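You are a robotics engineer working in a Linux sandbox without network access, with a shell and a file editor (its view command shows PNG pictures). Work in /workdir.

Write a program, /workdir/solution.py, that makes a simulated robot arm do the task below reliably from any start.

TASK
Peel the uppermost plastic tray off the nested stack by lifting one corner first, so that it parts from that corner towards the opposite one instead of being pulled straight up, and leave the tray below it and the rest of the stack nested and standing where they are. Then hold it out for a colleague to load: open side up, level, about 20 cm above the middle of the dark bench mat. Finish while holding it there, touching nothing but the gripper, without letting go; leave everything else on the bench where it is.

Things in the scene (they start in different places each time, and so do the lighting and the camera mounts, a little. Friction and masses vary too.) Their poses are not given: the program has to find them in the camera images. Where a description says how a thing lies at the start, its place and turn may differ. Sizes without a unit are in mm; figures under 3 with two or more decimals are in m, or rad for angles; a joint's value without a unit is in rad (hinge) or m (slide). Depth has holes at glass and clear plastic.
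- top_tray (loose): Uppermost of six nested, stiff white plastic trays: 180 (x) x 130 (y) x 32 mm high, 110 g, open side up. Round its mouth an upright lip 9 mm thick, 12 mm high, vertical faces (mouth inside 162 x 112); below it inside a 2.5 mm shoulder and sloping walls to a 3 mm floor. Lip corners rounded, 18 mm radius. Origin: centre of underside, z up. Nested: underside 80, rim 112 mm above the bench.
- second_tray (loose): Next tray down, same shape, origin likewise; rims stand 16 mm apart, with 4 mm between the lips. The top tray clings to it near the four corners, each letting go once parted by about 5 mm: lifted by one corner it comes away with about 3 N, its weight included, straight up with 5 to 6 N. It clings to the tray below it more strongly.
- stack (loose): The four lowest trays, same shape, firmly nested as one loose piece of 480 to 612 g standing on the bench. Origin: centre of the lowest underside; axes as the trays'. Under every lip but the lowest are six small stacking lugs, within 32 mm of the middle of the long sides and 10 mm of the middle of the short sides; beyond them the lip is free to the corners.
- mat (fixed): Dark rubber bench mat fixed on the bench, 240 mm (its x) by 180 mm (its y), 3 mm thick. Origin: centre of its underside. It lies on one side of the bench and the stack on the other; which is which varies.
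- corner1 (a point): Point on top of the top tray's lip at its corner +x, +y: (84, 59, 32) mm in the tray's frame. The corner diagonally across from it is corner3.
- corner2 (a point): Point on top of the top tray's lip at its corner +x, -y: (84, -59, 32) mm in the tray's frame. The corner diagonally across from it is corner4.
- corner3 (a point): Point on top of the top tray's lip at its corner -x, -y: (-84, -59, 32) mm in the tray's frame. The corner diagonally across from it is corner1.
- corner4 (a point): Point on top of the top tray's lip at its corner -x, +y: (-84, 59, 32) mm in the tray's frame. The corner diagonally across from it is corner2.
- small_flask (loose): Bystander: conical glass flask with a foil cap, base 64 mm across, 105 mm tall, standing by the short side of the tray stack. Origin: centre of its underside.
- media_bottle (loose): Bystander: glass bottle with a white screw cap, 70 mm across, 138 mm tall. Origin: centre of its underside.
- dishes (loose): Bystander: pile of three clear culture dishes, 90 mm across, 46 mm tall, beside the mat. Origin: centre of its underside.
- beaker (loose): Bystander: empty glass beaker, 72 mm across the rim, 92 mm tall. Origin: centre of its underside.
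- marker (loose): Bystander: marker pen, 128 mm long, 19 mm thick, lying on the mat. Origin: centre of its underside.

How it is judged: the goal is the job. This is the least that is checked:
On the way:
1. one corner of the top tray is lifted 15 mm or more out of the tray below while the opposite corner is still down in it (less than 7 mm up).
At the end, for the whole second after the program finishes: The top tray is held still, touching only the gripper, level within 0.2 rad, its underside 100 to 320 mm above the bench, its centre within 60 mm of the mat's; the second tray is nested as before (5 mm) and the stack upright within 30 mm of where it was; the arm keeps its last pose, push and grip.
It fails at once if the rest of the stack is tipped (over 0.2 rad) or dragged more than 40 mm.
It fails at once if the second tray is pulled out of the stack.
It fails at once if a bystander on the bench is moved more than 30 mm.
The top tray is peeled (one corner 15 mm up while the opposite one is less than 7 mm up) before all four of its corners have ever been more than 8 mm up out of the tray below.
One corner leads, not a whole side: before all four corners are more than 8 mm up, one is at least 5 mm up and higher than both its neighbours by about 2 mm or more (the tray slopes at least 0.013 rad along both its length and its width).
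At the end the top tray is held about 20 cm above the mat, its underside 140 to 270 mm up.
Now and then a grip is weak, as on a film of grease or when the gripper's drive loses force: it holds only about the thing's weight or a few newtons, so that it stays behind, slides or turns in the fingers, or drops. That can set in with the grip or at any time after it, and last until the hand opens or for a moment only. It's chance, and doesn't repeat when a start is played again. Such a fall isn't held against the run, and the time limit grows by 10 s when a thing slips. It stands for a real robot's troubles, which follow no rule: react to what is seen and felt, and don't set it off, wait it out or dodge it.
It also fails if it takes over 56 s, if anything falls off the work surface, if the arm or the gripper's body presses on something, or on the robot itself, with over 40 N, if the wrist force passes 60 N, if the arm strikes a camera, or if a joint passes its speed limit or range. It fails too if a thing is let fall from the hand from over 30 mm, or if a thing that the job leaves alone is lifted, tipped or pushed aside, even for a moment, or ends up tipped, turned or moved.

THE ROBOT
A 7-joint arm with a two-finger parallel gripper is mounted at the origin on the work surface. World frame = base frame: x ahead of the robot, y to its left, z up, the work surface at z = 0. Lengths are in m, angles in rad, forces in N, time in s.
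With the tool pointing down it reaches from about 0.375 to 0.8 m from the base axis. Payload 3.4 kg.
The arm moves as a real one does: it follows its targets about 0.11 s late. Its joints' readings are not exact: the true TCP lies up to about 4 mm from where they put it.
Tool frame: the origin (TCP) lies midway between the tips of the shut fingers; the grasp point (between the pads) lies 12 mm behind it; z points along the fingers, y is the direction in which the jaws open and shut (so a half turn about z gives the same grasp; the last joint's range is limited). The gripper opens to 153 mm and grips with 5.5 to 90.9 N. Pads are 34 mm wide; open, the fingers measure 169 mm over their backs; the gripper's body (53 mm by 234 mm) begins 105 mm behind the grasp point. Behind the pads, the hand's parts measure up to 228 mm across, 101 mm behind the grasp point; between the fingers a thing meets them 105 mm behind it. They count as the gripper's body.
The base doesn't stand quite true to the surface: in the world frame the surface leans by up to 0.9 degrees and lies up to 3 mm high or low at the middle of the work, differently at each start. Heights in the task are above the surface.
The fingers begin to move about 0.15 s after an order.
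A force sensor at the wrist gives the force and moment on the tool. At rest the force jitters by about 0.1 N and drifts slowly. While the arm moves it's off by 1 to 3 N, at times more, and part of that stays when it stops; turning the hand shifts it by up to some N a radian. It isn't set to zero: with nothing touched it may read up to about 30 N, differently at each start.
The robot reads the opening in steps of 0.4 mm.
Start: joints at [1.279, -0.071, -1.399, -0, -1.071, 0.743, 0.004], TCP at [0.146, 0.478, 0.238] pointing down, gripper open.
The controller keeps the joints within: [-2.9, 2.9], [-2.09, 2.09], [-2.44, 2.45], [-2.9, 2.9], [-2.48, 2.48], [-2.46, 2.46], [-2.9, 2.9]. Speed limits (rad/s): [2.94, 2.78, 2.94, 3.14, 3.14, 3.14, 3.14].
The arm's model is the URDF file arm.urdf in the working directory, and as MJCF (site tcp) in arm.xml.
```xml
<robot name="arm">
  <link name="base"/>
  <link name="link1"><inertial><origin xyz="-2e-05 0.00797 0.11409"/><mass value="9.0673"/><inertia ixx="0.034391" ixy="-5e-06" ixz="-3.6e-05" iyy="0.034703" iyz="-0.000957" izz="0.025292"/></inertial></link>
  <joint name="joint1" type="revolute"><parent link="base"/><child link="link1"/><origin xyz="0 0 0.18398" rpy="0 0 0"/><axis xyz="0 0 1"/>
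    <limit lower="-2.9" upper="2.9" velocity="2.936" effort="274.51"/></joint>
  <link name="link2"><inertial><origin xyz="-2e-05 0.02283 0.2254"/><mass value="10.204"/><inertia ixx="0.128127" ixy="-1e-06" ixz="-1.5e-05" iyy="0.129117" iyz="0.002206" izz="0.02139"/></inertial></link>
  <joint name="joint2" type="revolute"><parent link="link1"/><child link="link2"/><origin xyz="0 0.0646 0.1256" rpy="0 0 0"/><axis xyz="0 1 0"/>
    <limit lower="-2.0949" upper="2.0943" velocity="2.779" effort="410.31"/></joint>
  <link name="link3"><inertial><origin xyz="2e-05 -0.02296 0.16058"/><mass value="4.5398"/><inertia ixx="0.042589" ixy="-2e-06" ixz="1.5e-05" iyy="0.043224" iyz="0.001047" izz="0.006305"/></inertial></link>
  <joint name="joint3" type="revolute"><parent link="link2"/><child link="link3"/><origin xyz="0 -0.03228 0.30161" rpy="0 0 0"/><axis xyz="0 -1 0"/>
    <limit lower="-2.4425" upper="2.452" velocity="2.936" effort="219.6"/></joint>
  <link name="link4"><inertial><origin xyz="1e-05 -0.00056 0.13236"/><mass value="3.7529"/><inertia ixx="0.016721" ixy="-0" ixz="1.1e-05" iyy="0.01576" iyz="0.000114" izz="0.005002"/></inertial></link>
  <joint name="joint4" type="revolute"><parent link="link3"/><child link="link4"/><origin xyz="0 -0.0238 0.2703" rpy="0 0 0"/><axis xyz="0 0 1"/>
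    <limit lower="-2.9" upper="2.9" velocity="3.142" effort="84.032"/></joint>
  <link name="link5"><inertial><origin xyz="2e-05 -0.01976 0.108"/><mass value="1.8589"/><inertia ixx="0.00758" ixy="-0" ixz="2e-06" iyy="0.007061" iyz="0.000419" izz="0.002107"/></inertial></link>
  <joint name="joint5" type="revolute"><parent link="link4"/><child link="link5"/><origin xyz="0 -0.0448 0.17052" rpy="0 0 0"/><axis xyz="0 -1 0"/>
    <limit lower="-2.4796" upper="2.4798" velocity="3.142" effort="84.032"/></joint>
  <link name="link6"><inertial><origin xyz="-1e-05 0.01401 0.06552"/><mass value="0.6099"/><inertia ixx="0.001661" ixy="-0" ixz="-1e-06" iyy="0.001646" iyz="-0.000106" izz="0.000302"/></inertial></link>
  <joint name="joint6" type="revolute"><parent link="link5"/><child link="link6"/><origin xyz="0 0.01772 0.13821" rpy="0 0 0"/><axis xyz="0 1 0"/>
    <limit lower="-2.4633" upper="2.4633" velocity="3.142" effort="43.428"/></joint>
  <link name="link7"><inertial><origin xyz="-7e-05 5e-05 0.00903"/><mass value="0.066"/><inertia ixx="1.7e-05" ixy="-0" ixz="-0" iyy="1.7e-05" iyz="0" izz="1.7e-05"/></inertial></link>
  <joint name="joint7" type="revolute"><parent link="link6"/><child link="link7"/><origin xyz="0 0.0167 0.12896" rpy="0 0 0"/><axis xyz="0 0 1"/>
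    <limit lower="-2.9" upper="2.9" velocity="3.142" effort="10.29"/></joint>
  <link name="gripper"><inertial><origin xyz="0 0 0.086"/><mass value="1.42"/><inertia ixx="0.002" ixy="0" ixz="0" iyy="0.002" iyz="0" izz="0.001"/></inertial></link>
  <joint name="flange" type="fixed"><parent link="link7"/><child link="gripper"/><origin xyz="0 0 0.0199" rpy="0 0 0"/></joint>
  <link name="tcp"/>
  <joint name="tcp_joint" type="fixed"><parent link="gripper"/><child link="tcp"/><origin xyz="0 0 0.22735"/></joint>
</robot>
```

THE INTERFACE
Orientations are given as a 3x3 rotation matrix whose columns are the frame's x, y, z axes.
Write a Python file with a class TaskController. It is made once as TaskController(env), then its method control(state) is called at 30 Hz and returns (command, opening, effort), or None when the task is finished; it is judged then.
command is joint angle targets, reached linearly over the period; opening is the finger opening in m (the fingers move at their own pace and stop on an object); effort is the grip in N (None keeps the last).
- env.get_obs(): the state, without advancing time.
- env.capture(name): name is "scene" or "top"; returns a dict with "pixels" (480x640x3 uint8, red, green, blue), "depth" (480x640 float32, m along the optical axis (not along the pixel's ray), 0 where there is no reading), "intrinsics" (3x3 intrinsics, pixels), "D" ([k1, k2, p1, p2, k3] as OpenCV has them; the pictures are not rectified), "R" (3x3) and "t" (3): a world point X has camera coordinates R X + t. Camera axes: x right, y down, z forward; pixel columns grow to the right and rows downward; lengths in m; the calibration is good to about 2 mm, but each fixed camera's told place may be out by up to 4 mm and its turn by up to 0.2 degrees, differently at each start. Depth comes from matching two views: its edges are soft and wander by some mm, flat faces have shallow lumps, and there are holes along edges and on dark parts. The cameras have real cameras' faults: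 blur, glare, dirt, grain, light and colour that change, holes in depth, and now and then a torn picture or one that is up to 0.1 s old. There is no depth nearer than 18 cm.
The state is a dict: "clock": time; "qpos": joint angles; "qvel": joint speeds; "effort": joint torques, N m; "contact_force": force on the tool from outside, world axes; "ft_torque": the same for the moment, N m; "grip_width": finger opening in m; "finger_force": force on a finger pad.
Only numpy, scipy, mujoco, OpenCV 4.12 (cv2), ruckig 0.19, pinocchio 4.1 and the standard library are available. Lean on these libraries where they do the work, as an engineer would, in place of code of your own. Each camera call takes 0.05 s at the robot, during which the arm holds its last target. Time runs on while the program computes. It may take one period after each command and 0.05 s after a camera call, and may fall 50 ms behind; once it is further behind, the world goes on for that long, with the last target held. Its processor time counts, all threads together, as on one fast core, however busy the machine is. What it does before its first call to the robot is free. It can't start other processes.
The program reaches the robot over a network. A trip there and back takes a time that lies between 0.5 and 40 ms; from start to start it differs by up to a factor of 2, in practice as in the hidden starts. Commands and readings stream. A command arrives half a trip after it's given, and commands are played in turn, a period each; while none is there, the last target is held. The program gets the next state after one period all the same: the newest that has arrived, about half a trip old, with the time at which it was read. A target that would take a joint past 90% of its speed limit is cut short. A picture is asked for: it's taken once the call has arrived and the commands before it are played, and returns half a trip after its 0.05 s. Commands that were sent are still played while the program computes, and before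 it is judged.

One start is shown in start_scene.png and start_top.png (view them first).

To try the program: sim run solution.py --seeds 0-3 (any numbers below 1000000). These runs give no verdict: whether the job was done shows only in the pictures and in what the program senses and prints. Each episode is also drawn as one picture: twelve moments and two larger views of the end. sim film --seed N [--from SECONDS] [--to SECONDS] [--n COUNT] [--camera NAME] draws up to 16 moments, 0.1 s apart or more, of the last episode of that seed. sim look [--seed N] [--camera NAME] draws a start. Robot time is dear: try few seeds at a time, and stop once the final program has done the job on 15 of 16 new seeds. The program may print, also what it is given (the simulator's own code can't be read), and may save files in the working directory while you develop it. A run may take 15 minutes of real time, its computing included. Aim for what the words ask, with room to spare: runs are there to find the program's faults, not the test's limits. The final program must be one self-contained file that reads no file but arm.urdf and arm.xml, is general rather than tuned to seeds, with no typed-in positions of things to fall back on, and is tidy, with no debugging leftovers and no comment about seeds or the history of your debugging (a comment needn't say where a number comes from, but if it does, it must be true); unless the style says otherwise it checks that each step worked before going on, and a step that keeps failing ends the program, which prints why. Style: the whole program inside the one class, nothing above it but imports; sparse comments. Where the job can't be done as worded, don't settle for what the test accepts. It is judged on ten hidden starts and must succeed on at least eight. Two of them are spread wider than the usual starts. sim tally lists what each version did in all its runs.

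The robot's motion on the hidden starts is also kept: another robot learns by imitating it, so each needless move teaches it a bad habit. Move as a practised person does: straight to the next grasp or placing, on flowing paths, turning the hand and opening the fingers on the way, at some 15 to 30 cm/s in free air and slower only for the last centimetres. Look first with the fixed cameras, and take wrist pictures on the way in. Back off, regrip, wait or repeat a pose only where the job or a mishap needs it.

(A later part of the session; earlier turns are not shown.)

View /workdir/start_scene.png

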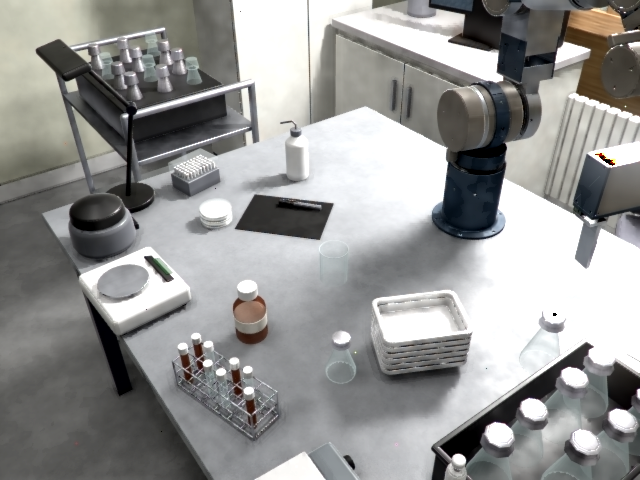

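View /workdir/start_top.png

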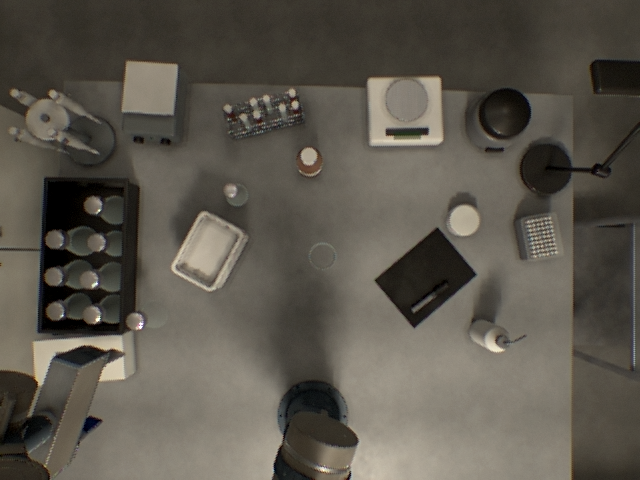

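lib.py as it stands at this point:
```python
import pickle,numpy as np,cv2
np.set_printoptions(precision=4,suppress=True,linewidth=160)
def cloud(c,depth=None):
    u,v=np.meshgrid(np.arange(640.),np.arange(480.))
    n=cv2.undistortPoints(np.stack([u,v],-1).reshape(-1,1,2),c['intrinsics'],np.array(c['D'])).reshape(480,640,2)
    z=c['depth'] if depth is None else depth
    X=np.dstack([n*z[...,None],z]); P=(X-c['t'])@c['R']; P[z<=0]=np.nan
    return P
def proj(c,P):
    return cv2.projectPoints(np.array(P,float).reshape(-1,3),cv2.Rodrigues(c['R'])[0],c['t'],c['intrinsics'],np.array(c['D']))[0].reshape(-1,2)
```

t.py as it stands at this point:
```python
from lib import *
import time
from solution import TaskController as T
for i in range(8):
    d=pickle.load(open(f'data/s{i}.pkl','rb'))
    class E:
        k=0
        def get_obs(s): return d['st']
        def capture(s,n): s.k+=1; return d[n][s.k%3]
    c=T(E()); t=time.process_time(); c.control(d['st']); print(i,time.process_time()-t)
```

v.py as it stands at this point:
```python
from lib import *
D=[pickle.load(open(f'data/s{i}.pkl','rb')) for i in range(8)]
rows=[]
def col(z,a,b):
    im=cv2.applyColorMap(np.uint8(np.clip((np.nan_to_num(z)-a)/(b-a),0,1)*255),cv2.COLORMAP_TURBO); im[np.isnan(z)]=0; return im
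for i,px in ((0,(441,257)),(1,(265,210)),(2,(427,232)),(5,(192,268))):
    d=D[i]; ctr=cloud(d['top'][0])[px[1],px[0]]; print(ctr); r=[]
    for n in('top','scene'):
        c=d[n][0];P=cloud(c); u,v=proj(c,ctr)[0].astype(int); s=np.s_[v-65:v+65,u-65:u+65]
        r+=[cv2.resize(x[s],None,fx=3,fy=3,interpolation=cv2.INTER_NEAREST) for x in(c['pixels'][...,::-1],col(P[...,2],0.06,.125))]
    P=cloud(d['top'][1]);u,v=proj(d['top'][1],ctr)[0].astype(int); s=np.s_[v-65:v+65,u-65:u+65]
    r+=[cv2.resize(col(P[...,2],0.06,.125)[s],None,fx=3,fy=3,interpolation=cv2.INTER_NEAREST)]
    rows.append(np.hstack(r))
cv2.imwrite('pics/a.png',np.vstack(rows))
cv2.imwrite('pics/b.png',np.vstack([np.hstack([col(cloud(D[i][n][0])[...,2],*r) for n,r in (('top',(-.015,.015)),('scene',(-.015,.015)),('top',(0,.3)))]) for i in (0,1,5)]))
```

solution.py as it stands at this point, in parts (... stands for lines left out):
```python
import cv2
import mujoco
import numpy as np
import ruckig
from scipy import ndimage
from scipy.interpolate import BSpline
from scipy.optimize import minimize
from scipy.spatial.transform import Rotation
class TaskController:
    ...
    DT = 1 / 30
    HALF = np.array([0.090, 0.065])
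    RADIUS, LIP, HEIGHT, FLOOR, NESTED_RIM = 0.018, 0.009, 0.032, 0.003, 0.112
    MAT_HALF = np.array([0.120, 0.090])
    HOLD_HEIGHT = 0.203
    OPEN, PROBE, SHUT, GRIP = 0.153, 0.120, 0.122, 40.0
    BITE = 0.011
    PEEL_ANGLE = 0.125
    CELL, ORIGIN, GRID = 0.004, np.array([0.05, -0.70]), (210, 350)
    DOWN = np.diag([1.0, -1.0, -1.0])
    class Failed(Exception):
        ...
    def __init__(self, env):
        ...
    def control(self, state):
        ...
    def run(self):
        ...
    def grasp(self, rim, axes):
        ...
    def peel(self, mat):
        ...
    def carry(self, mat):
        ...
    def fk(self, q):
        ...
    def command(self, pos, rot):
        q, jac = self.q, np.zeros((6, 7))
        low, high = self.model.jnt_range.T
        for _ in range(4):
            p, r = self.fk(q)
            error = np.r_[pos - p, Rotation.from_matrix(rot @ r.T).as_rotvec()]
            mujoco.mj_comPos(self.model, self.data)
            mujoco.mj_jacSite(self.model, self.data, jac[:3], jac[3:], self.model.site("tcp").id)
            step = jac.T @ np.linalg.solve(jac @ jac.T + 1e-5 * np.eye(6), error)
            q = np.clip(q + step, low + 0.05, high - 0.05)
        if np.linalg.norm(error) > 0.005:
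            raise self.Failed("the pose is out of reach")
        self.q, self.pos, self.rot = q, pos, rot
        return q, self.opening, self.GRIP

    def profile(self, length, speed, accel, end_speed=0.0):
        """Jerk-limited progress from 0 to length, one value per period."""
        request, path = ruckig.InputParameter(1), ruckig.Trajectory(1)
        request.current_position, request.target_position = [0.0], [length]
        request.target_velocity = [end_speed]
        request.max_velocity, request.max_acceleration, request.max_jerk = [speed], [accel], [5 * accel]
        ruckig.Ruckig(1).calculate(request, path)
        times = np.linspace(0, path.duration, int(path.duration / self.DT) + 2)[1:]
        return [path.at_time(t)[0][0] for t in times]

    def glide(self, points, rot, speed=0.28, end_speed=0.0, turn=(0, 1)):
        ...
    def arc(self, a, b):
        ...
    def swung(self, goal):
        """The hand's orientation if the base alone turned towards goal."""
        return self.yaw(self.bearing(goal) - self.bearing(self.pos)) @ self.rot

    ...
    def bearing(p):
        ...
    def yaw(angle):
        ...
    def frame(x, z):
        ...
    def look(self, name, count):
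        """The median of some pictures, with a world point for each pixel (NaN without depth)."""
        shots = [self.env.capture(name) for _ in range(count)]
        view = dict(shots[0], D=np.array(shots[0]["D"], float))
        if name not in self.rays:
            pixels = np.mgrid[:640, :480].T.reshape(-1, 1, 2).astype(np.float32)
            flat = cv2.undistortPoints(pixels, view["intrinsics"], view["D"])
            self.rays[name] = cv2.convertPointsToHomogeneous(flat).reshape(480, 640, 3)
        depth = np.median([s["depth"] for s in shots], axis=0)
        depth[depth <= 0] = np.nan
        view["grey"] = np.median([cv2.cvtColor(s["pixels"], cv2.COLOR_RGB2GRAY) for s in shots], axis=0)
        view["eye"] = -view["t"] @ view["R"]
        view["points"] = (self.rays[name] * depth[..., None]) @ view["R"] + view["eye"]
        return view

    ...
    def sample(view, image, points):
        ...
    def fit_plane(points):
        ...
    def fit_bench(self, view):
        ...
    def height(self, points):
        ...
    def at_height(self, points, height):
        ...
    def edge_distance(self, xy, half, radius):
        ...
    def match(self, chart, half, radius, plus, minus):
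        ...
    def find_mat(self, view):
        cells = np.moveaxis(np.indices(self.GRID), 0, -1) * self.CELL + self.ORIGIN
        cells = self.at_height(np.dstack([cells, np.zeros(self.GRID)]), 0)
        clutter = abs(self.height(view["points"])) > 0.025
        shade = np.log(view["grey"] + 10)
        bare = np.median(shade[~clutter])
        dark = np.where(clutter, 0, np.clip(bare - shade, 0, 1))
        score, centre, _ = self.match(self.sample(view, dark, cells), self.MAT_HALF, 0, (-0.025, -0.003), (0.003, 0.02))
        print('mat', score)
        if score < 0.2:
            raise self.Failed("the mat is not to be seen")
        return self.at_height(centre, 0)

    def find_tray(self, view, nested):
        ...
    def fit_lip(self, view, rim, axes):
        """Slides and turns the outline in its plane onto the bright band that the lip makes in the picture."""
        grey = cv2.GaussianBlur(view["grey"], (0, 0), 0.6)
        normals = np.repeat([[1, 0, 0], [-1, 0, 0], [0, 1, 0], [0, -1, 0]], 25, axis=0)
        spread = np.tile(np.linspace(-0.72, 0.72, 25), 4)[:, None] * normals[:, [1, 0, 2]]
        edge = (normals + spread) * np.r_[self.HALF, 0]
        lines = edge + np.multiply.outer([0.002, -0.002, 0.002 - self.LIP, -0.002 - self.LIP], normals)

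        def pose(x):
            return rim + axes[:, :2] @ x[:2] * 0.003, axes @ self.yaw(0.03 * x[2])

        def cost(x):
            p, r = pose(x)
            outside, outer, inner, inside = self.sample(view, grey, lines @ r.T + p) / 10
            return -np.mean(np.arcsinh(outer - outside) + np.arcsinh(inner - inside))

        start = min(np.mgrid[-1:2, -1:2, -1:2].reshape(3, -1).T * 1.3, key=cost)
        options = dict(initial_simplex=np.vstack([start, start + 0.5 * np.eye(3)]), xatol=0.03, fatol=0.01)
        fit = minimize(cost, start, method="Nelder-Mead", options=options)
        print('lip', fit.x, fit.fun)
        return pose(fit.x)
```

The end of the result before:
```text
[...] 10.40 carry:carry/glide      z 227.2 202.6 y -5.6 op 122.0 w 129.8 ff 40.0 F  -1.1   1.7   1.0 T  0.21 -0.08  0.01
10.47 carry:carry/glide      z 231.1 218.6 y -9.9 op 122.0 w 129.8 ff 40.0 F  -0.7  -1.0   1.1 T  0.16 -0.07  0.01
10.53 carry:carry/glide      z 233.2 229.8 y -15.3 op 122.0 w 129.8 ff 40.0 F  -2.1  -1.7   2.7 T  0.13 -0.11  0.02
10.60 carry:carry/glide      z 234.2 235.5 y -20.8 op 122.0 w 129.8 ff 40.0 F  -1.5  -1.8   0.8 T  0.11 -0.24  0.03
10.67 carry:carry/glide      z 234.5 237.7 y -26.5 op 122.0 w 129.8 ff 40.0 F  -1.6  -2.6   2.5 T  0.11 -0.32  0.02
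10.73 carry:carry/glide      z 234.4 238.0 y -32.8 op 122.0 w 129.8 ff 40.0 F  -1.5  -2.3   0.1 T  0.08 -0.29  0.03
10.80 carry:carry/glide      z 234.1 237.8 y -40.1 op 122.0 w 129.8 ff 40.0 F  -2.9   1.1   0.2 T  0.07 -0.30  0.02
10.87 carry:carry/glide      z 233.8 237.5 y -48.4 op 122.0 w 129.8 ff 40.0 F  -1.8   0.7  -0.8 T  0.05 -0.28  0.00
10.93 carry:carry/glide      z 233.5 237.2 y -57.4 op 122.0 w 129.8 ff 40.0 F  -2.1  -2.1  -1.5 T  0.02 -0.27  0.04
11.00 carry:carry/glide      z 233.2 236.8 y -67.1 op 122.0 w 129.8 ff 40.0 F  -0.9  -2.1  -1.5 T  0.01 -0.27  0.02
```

```bash
cd /workdir; cat > t2.py <<'E'
from lib import *
from solution import TaskController as T
import io,contextlib
class E:
    def __init__(s,st,q): s.st=st;s.q=list(q)
    def get_obs(s): return s.st
    def capture(s,n): return s.q.pop(0)
def floor(c,v,rim,ax):
    p=v['points'][::4,::4].reshape(-1,3);h=c.height(p);k=(abs(h)<.025)&(np.linalg.norm(p[:,:2]-rim[:2],axis=1)<.35); b=np.median(h[k]);e=v['eye'];he=c.height(e)
    p=(e+(v['points']-e)*he/(he-b)).reshape(-1,3)
    l=(p-rim)@ax; d=c.edge_distance(l[:,:2],c.HALF,c.RADIUS)
    k=(d<-.025)&(abs(l[:,2]+.029)<.025); ce,n,m=c.fit_plane(l[k])
    k=(d<-.003)&(d>-.014)&(abs(l[:,2]+.008)<.025); ce2,n2,m2=c.fit_plane(l[k])
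    k=(d<-.004)&(abs(l[:,2]+.018)<.035); q=l[k].copy(); q[:,2]-=np.interp(d[k],[-.028,-.008],[-.028,-.010]); ce3,n3,m3=c.fit_plane(q)
    return '%.1f %s %d | %.1f %s %d | %.1f %s %d'%(ce@n/n[2]*1e3,n[:2],m,ce2@n2/n2[2]*1e3,n2[:2],m2,ce3@n3/n3[2]*1e3,n3[:2],m3)
def init(c):
    with contextlib.redirect_stdout(io.StringIO()):
        v=c.look('top',3);c.fit_bench(v);return c.find_tray(v,True)
for i in range(8):
    d=pickle.load(open(f'data/s{i}.pkl','rb')); c=T(E(d['st'],d['top']+d['scene']*2)); rim,ax=init(c)
    for n in(3,1,1): print(i,n,floor(c,c.look('scene',n),rim,ax))
ims=[]
for r in('88213294','88212578'):
    log,sh=pickle.load(open(f'data/r{r}.pkl','rb')); c=T(E(log[0],[s[2] for s in sh])); rim,ax=init(c)
    for s in sh[3:5]:
        a=s[4]@c.DOWN; print(r,floor(c,c.look('scene',1),s[3]+.011*a[:,2],a))
        u,v=proj(s[2],s[3])[0].astype(int); ims.append(cv2.resize(s[2]['pixels'][v-70:v+90,u-80:u+80,::-1],None,fx=4,fy=4,interpolation=cv2.INTER_CUBIC))
    p,a=c.fit_lip(c.look('top',1),rim-.016*c.up,ax); print('stack',(p-rim)@ax*1e3,a[:,0]@ax[:,1])
cv2.imwrite('pics/a.png',np.vstack([np.hstack(ims[:2]),np.hstack(ims[2:])]))
E
python t2.py; sim tally
```

View /workdir/pics/a.png

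```text
0 3 -28.1 [-0.1006  0.0522] 495 | -19.7 [-0.0062  0.0095] 411 | -4.6 [0.0081 0.0093] 925
0 1 -28.7 [-0.1193  0.0968] 465 | -18.5 [-0.0038 -0.0254] 425 | -5.6 [ 0.0119 -0.0062] 931
0 1 -26.4 [-0.0693  0.0328] 521 | -20.4 [-0.0107  0.0549] 357 | -2.3 [0.0046 0.0394] 871
1 3 -28.7 [-0.0034  0.016 ] 1574 | -11.1 [-0.0032  0.0052] 644 | -0.4 [-0.0215  0.0085] 2907
1 1 -29.2 [-0.0114  0.0017] 1586 | -12.5 [0.0013 0.0137] 636 | -1.1 [-0.0197  0.007 ] 2800
1 1 -28.1 [-0.0007  0.0417] 1546 | -11.6 [-0.0184  0.0111] 539 | 0.2 [-0.0308  0.017 ] 2758
2 3 -29.4 [0.0162 0.0357] 718 | -12.1 [-0.01    0.0062] 225 | 0.3 [0.0054 0.0422] 1178
2 1 -29.3 [0.0592 0.0028] 683 | -12.6 [-0.0032 -0.0019] 250 | 0.2 [0.025  0.0273] 1090
2 1 -28.4 [-0.0264  0.0693] 674 | -13.6 [-0.0256 -0.0039] 203 | 0.5 [-0.0205  0.0571] 1059
3 3 -29.1 [-0.0173 -0.0258] 1631 | -9.5 [-0.0153 -0.0073] 677 | -0.4 [-0.0227 -0.0196] 2982
3 1 -28.3 [-0.0188 -0.01  ] 1564 | -9.1 [-0.0188 -0.0013] 577 | 0.7 [-0.0189 -0.0098] 2761
3 1 -29.6 [-0.0128 -0.0391] 1592 | -10.2 [-0.0178  0.0056] 555 | -1.0 [-0.02   -0.0215] 2756
4 3 -27.2 [-0.0346 -0.0134] 507 | -13.4 [-0.004  -0.0423] 529 | -1.4 [-0.0093 -0.0576] 1189
4 1 -25.1 [-0.0113  0.0923] 493 | -13.7 [ 0.0121 -0.0281] 488 | -0.9 [ 0.0158 -0.0316] 1064
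4 1 -26.9 [-0.0509 -0.0093] 454 | -12.6 [-0.0136 -0.0473] 422 | -1.2 [-0.008  -0.0769] 1025
5 3 -29.4 [ 0.012  -0.0808] 1802 | -10.4 [-0.0125 -0.0177] 1020 | -1.4 [-0.014  -0.0664] 3496
5 1 -28.8 [ 0.0122 -0.0915] 1748 | -10.7 [-0.0191 -0.0201] 953 | -0.8 [-0.0142 -0.0719] 3301
5 1 -30.1 [ 0.0202 -0.0907] 1764 | -10.1 [-0.0111 -0.0034] 975 | -1.7 [-0.0106 -0.0649] 3268
6 3 -26.8 [0.0219 0.1802] 460 | -11.9 [0.003  0.0518] 327 | 0.5 [-0.0155  0.0651] 1085
6 1 -26.2 [0.0031 0.1705] 457 | -12.6 [0.0108 0.0587] 268 | 0.7 [-0.0295  0.0739] 983
6 1 -25.4 [0.0516 0.1889] 386 | -11.8 [-0.0055  0.0511] 293 | 1.1 [-0.009   0.0586] 874
7 3 -27.4 [-0.0107  0.0399] 1633 | -9.1 [0.0263 0.0486] 1032 | 0.9 [0.0174 0.0722] 3413
7 1 -26.5 [-0.0123  0.063 ] 1614 | -9.1 [0.0235 0.0403] 1043 | 1.4 [0.0144 0.0687] 3278
7 1 -26.9 [-0.0088  0.0548] 1569 | -9.0 [0.0341 0.0574] 900 | 1.5 [0.0255 0.0863] 3171
88213294 -33.7 [-0.0634  0.119 ] 528 | -22.2 [-0.0049  0.088 ] 288 | -7.8 [0.0082 0.1293] 942
88213294 -27.0 [0.0327 0.1705] 623 | -12.0 [0.0105 0.1712] 475 | -0.3 [0.0161 0.1742] 1578
lip [-0.0188  0.8714  0.1704] -4.541698003654218
stack [ -0.0563   2.6142 -16.    ] 0.005111726755243574
88212578 -26.9 [0.0181 0.0929] 717 | -12.2 [-0.021   0.0102] 568 | -3.0 [ 0.0036 -0.0621] 1361
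88212578 -34.0 [-0.0386  0.021 ] 476 | -15.3 [-0.0247 -0.0605] 372 | -5.4 [-0.0454 -0.0168] 1085
lip [ 0.0016  0.6181 -0.2667] -4.392881823059149
stack [  0.0048   1.8543 -16.    ] -0.007999541161539501
version 1, grab.py: 8 runs, on seeds 0-7; peak wrist force 0 N, highest fall 0 mm, largest shift of a thing to be left alone 0 mm
version 2, dev.py: 2 runs, on seeds 0-1; peak wrist force 15 N, highest fall 0 mm, largest shift of a thing to be left alone 3 mm
The program as it stands hasn't run.
```

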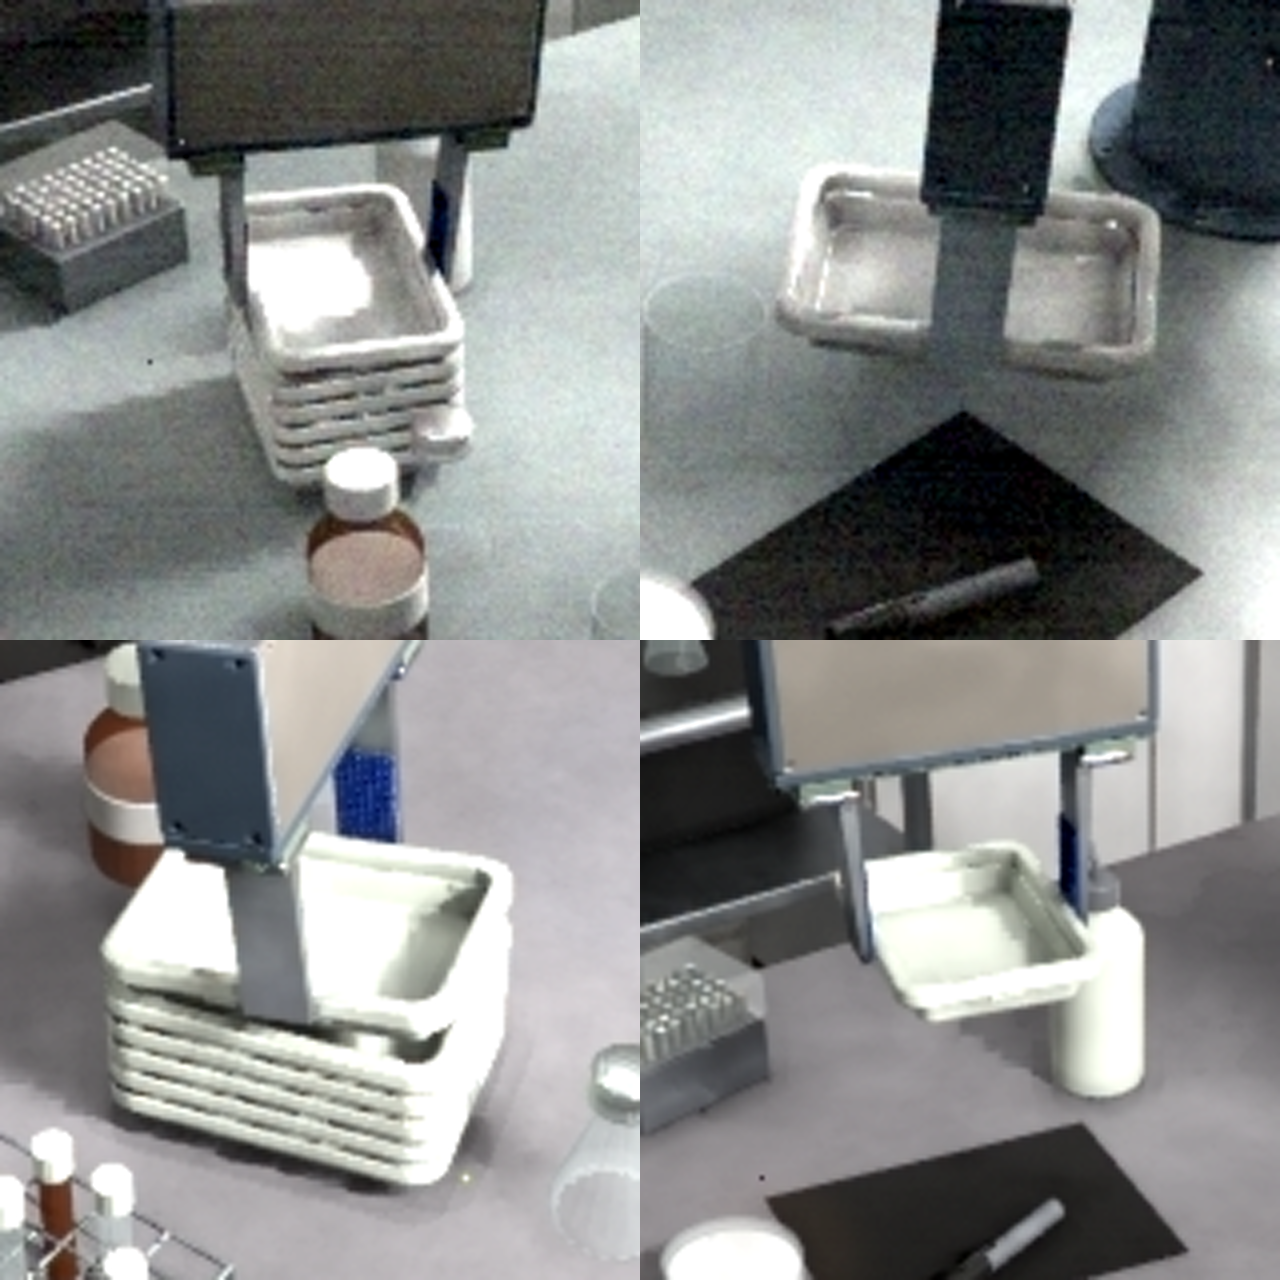

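```bash
cd /workdir; cat > solution.py <<'E'
import cv2
import mujoco
import numpy as np
import ruckig
from scipy import ndimage
from scipy.optimize import minimize
from scipy.spatial.transform import Rotation


class TaskController:
    """Grips the top tray's lip across its width, peels it corner first and holds it over the mat.

    A tray's pose is the centre of its rim and its axes (length, width, up).
    """

    DT = 1 / 30
    HALF, MAT_HALF = np.array([0.090, 0.065]), np.array([0.120, 0.090])
    RADIUS, LIP, HEIGHT, FLOOR = 0.018, 0.009, 0.032, 0.003
    NESTED_RIM, PITCH = 0.112, 0.016
    OPEN, PROBE, SHUT, GRIP = 0.153, 0.120, 0.125, 40.0
    BITE = 0.012
    CRUISE = 0.208 + HEIGHT - BITE
    PEEL_ANGLE = 0.16
    SPEED, TOUCH_SPEED, STANDOFF = 0.28, 0.014, 0.011
    ATTEMPTS = 4
    CELL, ORIGIN, GRID = 0.004, np.array([0.05, -0.70]), (210, 350)
    DOWN = np.diag([1.0, -1.0, -1.0])

    class Failed(Exception):
        """The job can't go on."""

    class Mishap(Exception):
        """A step went wrong and may be tried again."""

    class Slipped(Mishap):
        """The tray has left the fingers."""

    def __init__(self, env):
        self.env = env
        self.model = mujoco.MjModel.from_xml_path("arm.xml")
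        self.data = mujoco.MjData(self.model)
        self.rays = {}
        self.bench = self.up = None
        self.state = env.get_obs()
        self.q = np.array(self.state["qpos"])
        self.pos, self.rot = self.fk(self.q)
        self.stride = np.zeros(3)
        self.opening = self.OPEN
        self.job = self.run()

    def control(self, state):
        self.state = state
        try:
            return next(self.job, None)
        except self.Failed as why:
            print("Stopped:", why)
            return None

    # The job

    def run(self):
        mat, (rim, axes, nested) = self.survey(lambda view: (self.find_mat(view), self.find_tray(view)))
        stack = rim
        for attempt in range(1, self.ATTEMPTS + 1):
            try:
                yield from self.grasp(rim, axes, nested)
                if nested:
                    yield from self.holding(self.peel(mat))
                yield from self.holding(self.present(mat))
                print("Holding the tray level over the mat.")
                return
            except self.Mishap as why:
                print(f"Attempt {attempt}, at {self.state['clock']:.1f} s: {why}")
                stayed = isinstance(why, self.Slipped) and nested and np.linalg.norm(self.tcp() - rim) < 0.03
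            yield from self.brake()
            if not stayed and attempt < self.ATTEMPTS:
                yield from self.clear_view()
                rim, axes, nested = self.survey(lambda view: self.find_tray(view, stack))
        raise self.Failed(f"the tray could not be brought over in {self.ATTEMPTS} attempts")

    def grasp(self, rim, axes, nested):
        normal = axes[:, 2]
        rot = self.nearest_grasp(rim, axes @ self.DOWN)
        above = rim + self.STANDOFF * normal
        if np.linalg.norm((above - self.pos)[:2]) < 0.03:
            yield from self.line(above, rot, end_speed=self.TOUCH_SPEED)
        else:
            self.opening = self.PROBE
            yield from self.travel(above, rot, normal, self.TOUCH_SPEED)
        touch = yield from self.feel_rim(rim, normal, 0.010 if nested else 0.016)
        self.opening = self.OPEN
        for _ in range(30):
            yield self.command(touch + 0.001 * normal, rot)
            if self.state["grip_width"] > 2 * self.HALF[1]:
                break
        else:
            raise self.Mishap("the fingers did not open")
        unloaded = self.state["contact_force"]
        for order in self.line(touch - self.BITE * normal, rot, speed=0.04):
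            if (self.state["contact_force"] - unloaded) @ normal > 6:
                yield self.command(self.tcp(), rot)
                raise self.Mishap("a finger was blocked beside the lip")
            yield order
        yield from self.close()

    def feel_rim(self, rim, normal, reach):
        """Sets the fingertips on the rim: the cameras don't give its height well enough to miss the next lip."""
        self.opening = self.PROBE
        forces = []
        while (self.tcp() - rim) @ normal > -reach and (self.pos - rim) @ normal > -2 * reach:
            forces.append(self.state["contact_force"] @ normal)
            if self.state["finger_force"] > 0.5 or forces[-1] - np.median(forces[-9:]) > 3:
                return self.pos + (self.tcp() - self.pos) @ normal * normal
            yield self.command(self.pos - self.TOUCH_SPEED * self.DT * normal, self.rot)
        raise self.Mishap("the rim was not felt where it was seen")

    def close(self):
        """Shuts the jaws, giving way to the finger that touches first so as not to drag the stack."""
        jaw, step, free = self.rot[:, 1], 0.001, [self.state["contact_force"]]
        for _ in range(48):
            force, pad = self.state["contact_force"], self.state["finger_force"]
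            if pad > self.GRIP / 2:
                break
            give = 0
            if pad < 0.1:
                free.append(force)
            elif self.opening > 2 * self.HALF[1]:
                give = np.clip((force - np.median(free[-8:], axis=0)) @ jaw, -1, 1) * step / 2
            self.opening = max(self.SHUT, self.opening - step)
            yield self.command(self.pos + give * jaw, self.rot)
        if not self.has_tray():
            raise self.Mishap("the jaws did not shut on the lip")

    def peel(self, mat):
        """Hinges the tray on its corner nearest the mat, which raises the opposite corner first."""
        pos, rot = self.pos, self.rot
        hinge = rot[:, :2] @ np.copysign(self.HALF - 0.003, (mat - pos) @ rot[:, :2])
        axis = np.cross(self.up, hinge) / np.linalg.norm(hinge)
        unloaded = self.state["contact_force"]
        for angle in self.profile(self.PEEL_ANGLE, 0.2, 0.8):
            if np.linalg.norm(self.state["contact_force"] - unloaded) > 20:
                raise self.Failed("the tray is jammed in the stack")
            turn = Rotation.from_rotvec(angle * axis).as_matrix()
            yield self.command(pos + hinge - turn @ hinge, turn @ rot)

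    def present(self, mat):
        goal = self.at_height(mat, self.CRUISE)
        yield from self.travel(goal, self.level_hand(goal), self.up)
        for _ in range(3):
            for _ in range(6):
                yield self.command(self.pos, self.rot)
            tilt = self.held_tilt()
            yield self.command(self.pos, self.rot)
            if tilt is None:
                continue
            if abs(tilt) < 0.1:
                return
            yield from self.line(goal, Rotation.from_rotvec(-tilt * self.rot[:, 1]).as_matrix() @ self.rot)
        raise self.Failed("the tray is held over the mat, but was not seen to be level")

    def holding(self, motion):
        for order in motion:
            yield order
            if not self.has_tray():
                raise self.Slipped("the tray slipped out of the fingers")

    def has_tray(self):
        return -0.0025 < self.state["grip_width"] - 2 * self.HALF[1] < 0.008

    def clear_view(self):
        """Swings the hand outwards, to where it no longer hides this part of the bench from above."""
        self.opening = self.OPEN
        bearing = self.bearing(self.pos)
        aside = self.yaw(np.copysign(max(abs(bearing) + 0.55, 0.75), bearing)) @ [0.5, 0, 0]
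        goal = self.at_height(aside, self.CRUISE)
        yield from self.travel(goal, self.level_hand(goal), self.up)

    # Motion

    def fk(self, q):
        self.data.qpos[:] = q
        mujoco.mj_kinematics(self.model, self.data)
        site = self.data.site("tcp")
        return site.xpos.copy(), site.xmat.reshape(3, 3).copy()

    def tcp(self):
        return self.fk(self.state["qpos"])[0]

    def command(self, pos, rot):
        q, jac = self.q, np.zeros((6, 7))
        low, high = self.model.jnt_range.T
        for _ in range(4):
            p, r = self.fk(q)
            error = np.r_[pos - p, Rotation.from_matrix(rot @ r.T).as_rotvec()]
            mujoco.mj_comPos(self.model, self.data)
            mujoco.mj_jacSite(self.model, self.data, jac[:3], jac[3:], self.model.site("tcp").id)
            step = jac.T @ np.linalg.solve(jac @ jac.T + 1e-4 * np.eye(6), error)
            q = np.clip(q + step, low + 0.05, high - 0.05)
        if np.linalg.norm(error) > 0.01:
            raise self.Failed("the pose is out of reach")
        self.stride = pos - self.pos
        self.q, self.pos, self.rot = q, pos, rot
        return q, self.opening, self.GRIP

    def profile(self, length, speed=SPEED, accel=0.6, end_speed=0.0):
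        """Jerk-limited progress from 0 to length, one value per period."""
        request, path = ruckig.InputParameter(1), ruckig.Trajectory(1)
        request.current_position, request.target_position = [0.0], [length]
        request.target_velocity = [end_speed]
        request.max_velocity, request.max_acceleration, request.max_jerk = [speed], [accel], [5 * accel]
        ruckig.Ruckig(1).calculate(request, path)
        times = np.linspace(0, path.duration, int(path.duration / self.DT) + 2)[1:]
        return np.array([path.at_time(t)[0][0] for t in times])

    def line(self, goal, rot, speed=SPEED, end_speed=0.0):
        pos, start = self.pos, self.rot
        twist = Rotation.from_matrix(start.T @ rot).as_rotvec()
        length = max(np.linalg.norm(goal - pos), 0.2 * np.linalg.norm(twist), 0.002)
        for u in self.profile(length, speed, end_speed=end_speed) / length:
            yield self.command(pos + u * (goal - pos), start @ Rotation.from_rotvec(u * twist).as_matrix())

    def travel(self, goal, rot, approach, end_speed=0.0):
        """Rises to cruising height, swings round the base and sinks along `approach`, all three blended."""
        high = self.at_height(self.pos, self.CRUISE)
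        drop = (self.CRUISE - self.height(goal)) / approach[2]
        a, b = (np.array([np.hypot(*p[:2]), self.bearing(p), p[2]]) for p in (high, goal + drop * approach))
        start = self.rot
        twist = Rotation.from_matrix((self.yaw(b[1] - a[1]) @ start).T @ rot).as_rotvec()
        length = max(np.linalg.norm((b - a) * [1, (a[0] + b[0]) / 2, 1]), 0.2 * np.linalg.norm(twist), 0.002)
        rise = self.profile(high[2] - self.pos[2])
        swing = np.pad(self.profile(length) / length, (max(len(rise) - 20, 0), 0))
        sink = np.pad(self.profile(drop, end_speed=end_speed), (max(len(swing) - 24, 0), 0))
        for k in range(max(len(rise), len(swing), len(sink))):
            risen, u, sunk = (part[min(k, len(part) - 1)] for part in (rise, swing, sink))
            reach, bearing, z = a + u * (b - a)
            pos = self.yaw(bearing) @ [reach, 0, z + risen - rise[-1]] - sunk * approach
            yield self.command(pos, self.yaw(bearing - a[1]) @ start @ Rotation.from_rotvec(u * twist).as_matrix())

    def brake(self):
        stride = self.stride
        for share in np.linspace(1, 0, 2 + int(np.linalg.norm(stride) / 0.0012))[1:]:
            yield self.command(self.pos + share * stride, self.rot)

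    def swung(self, goal):
        """The hand's orientation if the base alone turned towards goal."""
        return self.yaw(self.bearing(goal) - self.bearing(self.pos)) @ self.rot

    def level_hand(self, goal):
        return self.frame(self.swung(goal)[:, 0], self.up) @ self.DOWN

    def nearest_grasp(self, goal, rot):
        def cost(option):
            turn = Rotation.from_matrix(self.swung(goal).T @ option).as_rotvec()[2]
            return abs(self.q[6] + turn) > 2.4, abs(turn)

        return min(rot, rot * [-1, -1, 1], key=cost)

    # Geometry

    @staticmethod
    def bearing(p):
        return np.arctan2(p[1], p[0])

    @staticmethod
    def yaw(angle):
        return Rotation.from_rotvec([0, 0, angle]).as_matrix()

    @staticmethod
    def frame(x, z):
        y = np.cross(z, x)
        y /= np.linalg.norm(y)
        return np.column_stack([np.cross(y, z), y, z])

    def height(self, points):
        return (points - self.bench) @ self.up

    def at_height(self, points, height):
        return points + np.multiply.outer(height - self.height(points), [0, 0, 1])

    @staticmethod
    def edge_distance(points, half=HALF, radius=RADIUS):
        """Signed distance in plan to a rounded rectangle, negative inside."""
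        d = abs(points[..., :2]) - half + radius
        return np.linalg.norm(np.maximum(d, 0), axis=-1) + np.minimum(d.max(axis=-1), 0) - radius

    def fit_plane(self, points):
        """A point on the plane that most of the points lie in, and its upward normal."""
        keep = points
        for band in (0.015, 0.008, 0.006, 0.006):
            if len(keep) < 30:
                raise self.Failed("too few depth readings")
            centre = keep.mean(axis=0)
            normal = np.linalg.eigh(np.cov(keep.T))[1][:, 0]
            keep = points[abs((points - centre) @ normal) < band]
        return centre, normal * np.sign(normal[2])

    # Vision

    def survey(self, find):
        for retries in (2, 1, 0):
            try:
                return find(self.look("top", 3))
            except self.Failed:
                if not retries:
                    raise

    def look(self, name, count):
        """The median of some pictures, with a world point for each pixel (NaN without depth)."""
        shots = [self.env.capture(name) for _ in range(count)]
        view = dict(shots[0], D=np.array(shots[0]["D"], float))
        if name not in self.rays:
            pixels = np.mgrid[:640, :480].T.reshape(-1, 1, 2).astype(np.float32)
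            flat = cv2.undistortPoints(pixels, view["intrinsics"], view["D"])
            self.rays[name] = cv2.convertPointsToHomogeneous(flat).reshape(480, 640, 3) @ view["R"]
        view["grey"] = np.median([cv2.cvtColor(s["pixels"], cv2.COLOR_RGB2GRAY) for s in shots], axis=0)
        depth = np.median([s["depth"] for s in shots], axis=0)
        depth[depth <= 0] = np.nan
        eye, sights = -view["t"] @ view["R"], self.rays[name] * depth[..., None]
        p = eye + sights[::4, ::4].reshape(-1, 3)
        centre, up = self.fit_plane(p[(abs(p[:, 2]) < 0.03) & (np.hypot(p[:, 0], p[:, 1]) < 0.85) & (p[:, 0] > 0.2)])
        if self.bench is None:
            self.bench, self.up = centre * [1, 1, 0], up
        # The bench's measured offset is mostly depth bias, so it is scaled away.
        view["points"] = eye + sights * self.height(eye) / (self.height(eye) - self.height(centre))
        return view

    @staticmethod
    def sample(view, image, points):
        rvec = cv2.Rodrigues(view["R"])[0]
        uv = cv2.projectPoints(points.reshape(-1, 3), rvec, view["t"], view["intrinsics"], view["D"])[0]
        return ndimage.map_coordinates(image, uv[:, 0].T[::-1], order=1, mode="nearest").reshape(points.shape[:-1])

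    def cells(self):
        """The bench points of a plan-view chart."""
        xy = np.moveaxis(np.indices(self.GRID), 0, -1) * self.CELL + self.ORIGIN
        return self.at_height(np.dstack([xy, np.zeros(self.GRID)]), 0)

    def match(self, chart, half, radius, plus, minus, allowed=True):
        """Place and turn of a rectangle at which the chart differs most between two bands along its edge."""
        n = int((np.linalg.norm(half) + 0.02) / self.CELL)
        xy = np.moveaxis(np.mgrid[-n:n + 1, -n:n + 1], 0, -1) * self.CELL
        found = []
        for angle in np.radians(np.arange(0, 180, 6)):
            d = self.edge_distance(xy @ self.yaw(angle)[:2, :2], half, radius)
            a, b = ((d > low) & (d < high) for low, high in (plus, minus))
            score = cv2.filter2D(np.float32(chart), -1, np.float32(a / a.sum() - b / b.sum())) * allowed
            cell = np.unravel_index(score.argmax(), score.shape)
            found.append((score[cell], cell, angle))
        score, cell, angle = max(found)
        return score, self.cells()[cell], self.yaw(angle)

    def find_mat(self, view):
        clutter = abs(self.height(view["points"])) > 0.025
        shade = np.log(view["grey"] + 10)
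        dark = np.where(clutter, 0, np.clip(np.median(shade[~clutter]) - shade, -0.2, 1))
        chart = self.sample(view, dark, self.cells())
        score, centre, _ = self.match(chart, self.MAT_HALF, 0, (-0.025, -0.003), (0.003, 0.02))
        if score < 0.25:
            raise self.Failed("the mat is not to be seen")
        return centre

    def find_tray(self, view, stack=None):
        """Pose of the top tray and whether it is nested. Given the stack's place, it may also lie elsewhere."""
        p = view["points"].reshape(-1, 3)
        p = p[abs(self.height(p) - 0.09) < 0.11]
        index = np.round((p[:, :2] - self.ORIGIN) / self.CELL).astype(int)
        inside = ((index >= 0) & (index < self.GRID)).all(axis=1)
        chart = np.zeros(self.GRID, np.float32)
        np.maximum.at(chart, tuple(index[inside].T), np.float32(self.height(p[inside])))
        chart = cv2.morphologyEx(chart, cv2.MORPH_CLOSE, np.ones((3, 3)))
        ridges = cv2.morphologyEx(chart, cv2.MORPH_TOPHAT, cv2.getStructuringElement(cv2.MORPH_ELLIPSE, (11, 11)))
        hollow = self.HEIGHT - self.FLOOR
        # A floor lower than the top tray's is, at the stack, the second tray's.
        allowed = cv2.blur(chart, (11, 11)) > self.NESTED_RIM - hollow - self.PITCH / 2
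        if stack is not None:
            allowed |= np.linalg.norm((self.cells() - stack)[..., :2], axis=-1) > 0.06
        score, centre, turn = self.match(
            np.minimum(ridges / 0.012, 1), self.HALF, self.RADIUS, (-0.013, -0.002), (-1, -0.025), allowed)
        if score < 0.45:
            raise self.Failed("the top tray is not to be seen lying open side up")
        floor, normal = self.fit_plane(p[self.edge_distance((p - centre) @ turn) < -0.028])
        rim = centre + [0, 0, ((floor - centre) @ normal + hollow) / normal[2]]
        nested = abs(self.height(rim) - self.NESTED_RIM) < self.PITCH / 2 and normal @ self.up > np.cos(0.1)
        if nested:
            rim, normal = self.at_height(rim, self.NESTED_RIM), self.up
        elif stack is None:
            raise self.Failed("the top tray is not to be seen nested on the stack")
        return *self.fit_lip(view, rim, self.frame(turn[:, 0], normal)), nested

    def fit_lip(self, view, rim, axes):
        """Slides and turns the outline in its plane onto the bright band that the lip makes in the picture."""
        grey = cv2.GaussianBlur(view["grey"], (0, 0), 0.6)
        normals = np.repeat([[1, 0, 0], [-1, 0, 0], [0, 1, 0], [0, -1, 0]], 25, axis=0)
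        spread = np.tile(np.linspace(-0.72, 0.72, 25), 4)[:, None] * normals[:, [1, 0, 2]]
        edge = (normals + spread) * np.r_[self.HALF, 0]
        lines = edge + np.multiply.outer([0.002, -0.002, 0.002 - self.LIP, -0.002 - self.LIP], normals)

        def pose(x):
            return rim + axes[:, :2] @ x[:2] * 0.004, axes @ self.yaw(0.04 * x[2])

        def cost(x):
            p, r = pose(x)
            outside, outer, inner, inside = self.sample(view, grey, lines @ r.T + p) / 10
            return -np.mean(np.arcsinh(outer - outside) + np.arcsinh(inner - inside))

        start = min(np.mgrid[-2:3, -2:3, -1:2].reshape(3, -1).T, key=cost)
        options = dict(initial_simplex=np.vstack([start, start + 0.4 * np.eye(3)]), xatol=0.03, fatol=0.01)
        return pose(minimize(cost, start, method="Nelder-Mead", options=options).x)

    def held_tilt(self):
        """Slope of the held tray along its length, the one way it can turn in the jaws; None if unseen."""
        p = self.look("scene", 1)["points"].reshape(-1, 3)
        p = (p - self.pos - self.BITE * self.up) @ self.frame(self.rot[:, 0], self.up)
        p = p[(abs(p[:, 2] + 0.02) < 0.045) & (abs(p[:, 0]) > 0.02)]
        d = self.edge_distance(p)
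        # Takes out the tray's own relief, as the soft depth image shows it.
        p[:, 2] -= np.interp(d, [-0.028, -0.008], [0, 0.018])
        p = p[d < -0.004]
        if len(p) < 200:
            return None
        normal = self.fit_plane(p)[1]
        return np.arctan2(-normal[0], normal[2])
E
cat > wrap.txt <<'E'

import pickle, time
np.set_printoptions(precision=3,suppress=True)
Base=TaskController
class TaskController(Base):
    def __init__(s,env):
        s.log=[];s.shots=[];s.fin=False;s.msg=[]
        class E:
            get_obs=staticmethod(env.get_obs)
            def capture(_,n):
                c=env.capture(n); s.shots.append((s.state['clock'],n,c,s.pos,s.rot)); return c
        super().__init__(E())
    def match(s,*a):
        r=super().match(*a); s.msg.append('match %.2f %s'%(r[0],r[1][:2])); return r
    def feel_rim(s,rim,n,reach):
        t=yield from super().feel_rim(rim,n,reach); s.msg.append('touch %.1f'%((t-rim)@n*1e3)); return t
    def close(s):
        p=s.pos;w=0
        for o in super().close():
            if s.state['finger_force']>.1: w=max(w,s.state['grip_width'])
            yield o
        s.msg.append('off %.1f gave %.1f'%((w-.13)*500,np.linalg.norm(s.pos-p)*1e3))
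    def held_tilt(s):
        t=super().held_tilt(); s.msg.append('tilt %s'%(t and round(t,3))); return t
    def control(s,st):
        r=super().control(st)
        g=s.job;names=[]
        while g is not None and hasattr(g,'gi_code') and g.gi_frame:
            if g.gi_code.co_name=='holding': g=g.gi_frame.f_locals['motion']
            names.append(g.gi_code.co_name); g=g.gi_yieldfrom
        s.log.append(dict(st,pos=s.pos,rot=s.rot,op=s.opening,phase='/'.join(names[1:3]),tcp=s.fk(st['qpos'])[0]))
        if r is None:
            ff=[l['finger_force'] for l in s.log if l['phase'][:2] in('pe','pr')] or [0]
            k='/workdir/data/r%d.pkl'%(time.time()*1000%1e8); print(k[15:-4],'; '.join(s.msg),'minff %.1f'%min(ff))
            pickle.dump((s.log,s.shots),open(k,'wb'))
        return r
E
python t.py && cat solution.py wrap.txt > dev.py && sim run dev.py --seeds 2-7; sim tally
```

```text
0 0.770493271
1 0.9918709350000001
2 0.832192461
3 1.032809167
4 0.8639171049999996
5 1.0514084600000002
6 0.8784040690000001
7 0.6414447590000005
seed 2: ran (14.26 s, 0.38 s of it while the program computed)
  peaks (forces smoothed over 0.04 s; joint_speed as a share of its limit): {'wrist_N': 15.37, 'joint_speed': 0.17}
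  printed:
    Holding the tray level over the mat.
    88358217 match 0.98 [0.422 0.32 ]; match 0.82 [ 0.542 -0.312]; touch 0.2; off 1.1 gave 0.0; tilt 0.014 minff 40.0
seed 3: ran (11.43 s, 0.38 s of it while the program computed)
  peaks (forces smoothed over 0.04 s; joint_speed as a share of its limit): {'wrist_N': 10.5, 'joint_speed': 0.29}
  printed:
    Holding the tray level over the mat.
    88356384 match 0.95 [ 0.394 -0.196]; match 0.83 [0.458 0.252]; touch -1.3; off 4.6 gave 1.2; tilt 0.043 minff 40.0
seed 4: ran (13.37 s, 0.38 s of it while the program computed)
  peaks (forces smoothed over 0.04 s; joint_speed as a share of its limit): {'wrist_N': 12.46, 'joint_speed': 0.17}
  printed:
    Holding the tray level over the mat.
    88361099 match 0.90 [0.494 0.152]; match 0.84 [ 0.514 -0.336]; touch 4.6; off 6.9 gave 3.6; tilt 0.003 minff 6.6
seed 5: ran (11.38 s, 0.38 s of it while the program computed)
  peaks (forces smoothed over 0.04 s; joint_speed as a share of its limit): {'wrist_N': 18.45, 'joint_speed': 0.19}
  printed:
    Holding the tray level over the mat.
    88357077 match 0.89 [ 0.446 -0.188]; match 0.86 [0.438 0.328]; touch -0.8; off 1.1 gave 0.0; tilt 0.002 minff 40.0
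seed 6: ran (13.6 s, 0.32 s of it while the program computed)
  peaks (forces smoothed over 0.04 s; joint_speed as a share of its limit): {'wrist_N': 16.15, 'joint_speed': 0.19}
  printed:
    Holding the tray level over the mat.
    88369940 match 0.91 [0.502 0.272]; match 0.90 [ 0.402 -0.312]; touch 3.1; off 3.8 gave 1.0; tilt -0.036 minff 29.3
seed 7: ran (11.42 s, 0.34 s of it while the program computed)
  peaks (forces smoothed over 0.04 s; joint_speed as a share of its limit): {'wrist_N': 9.44, 'joint_speed': 0.3}
  printed:
    Holding the tray level over the mat.
    88369567 match 1.06 [ 0.41  -0.232]; match 0.87 [0.514 0.24 ]; touch 1.5; off 7.3 gave 3.6; tilt -0.05 minff 29.6
seed 2 drawn, picture: /workdir/pics/film_16_2.png
seed 3 drawn, picture: /workdir/pics/film_16_3.png
seed 4 drawn, picture: /workdir/pics/film_16_4.png
seed 5 drawn, picture: /workdir/pics/film_16_5.png
seed 6 drawn, picture: /workdir/pics/film_16_6.png
seed 7 drawn, picture: /workdir/pics/film_16_7.png
6 run
version 1, grab.py: 8 runs, on seeds 0-7; peak wrist force 0 N, highest fall 0 mm, largest shift of a thing to be left alone 0 mm
version 2, dev.py: 2 runs, on seeds 0-1; peak wrist force 15 N, highest fall 0 mm, largest shift of a thing to be left alone 3 mm
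version 3, dev.py: 6 runs, on seeds 2-7; peak wrist force 18 N, highest fall 0 mm, largest shift of a thing to be left alone 4 mm
The program as it stands hasn't run.
```

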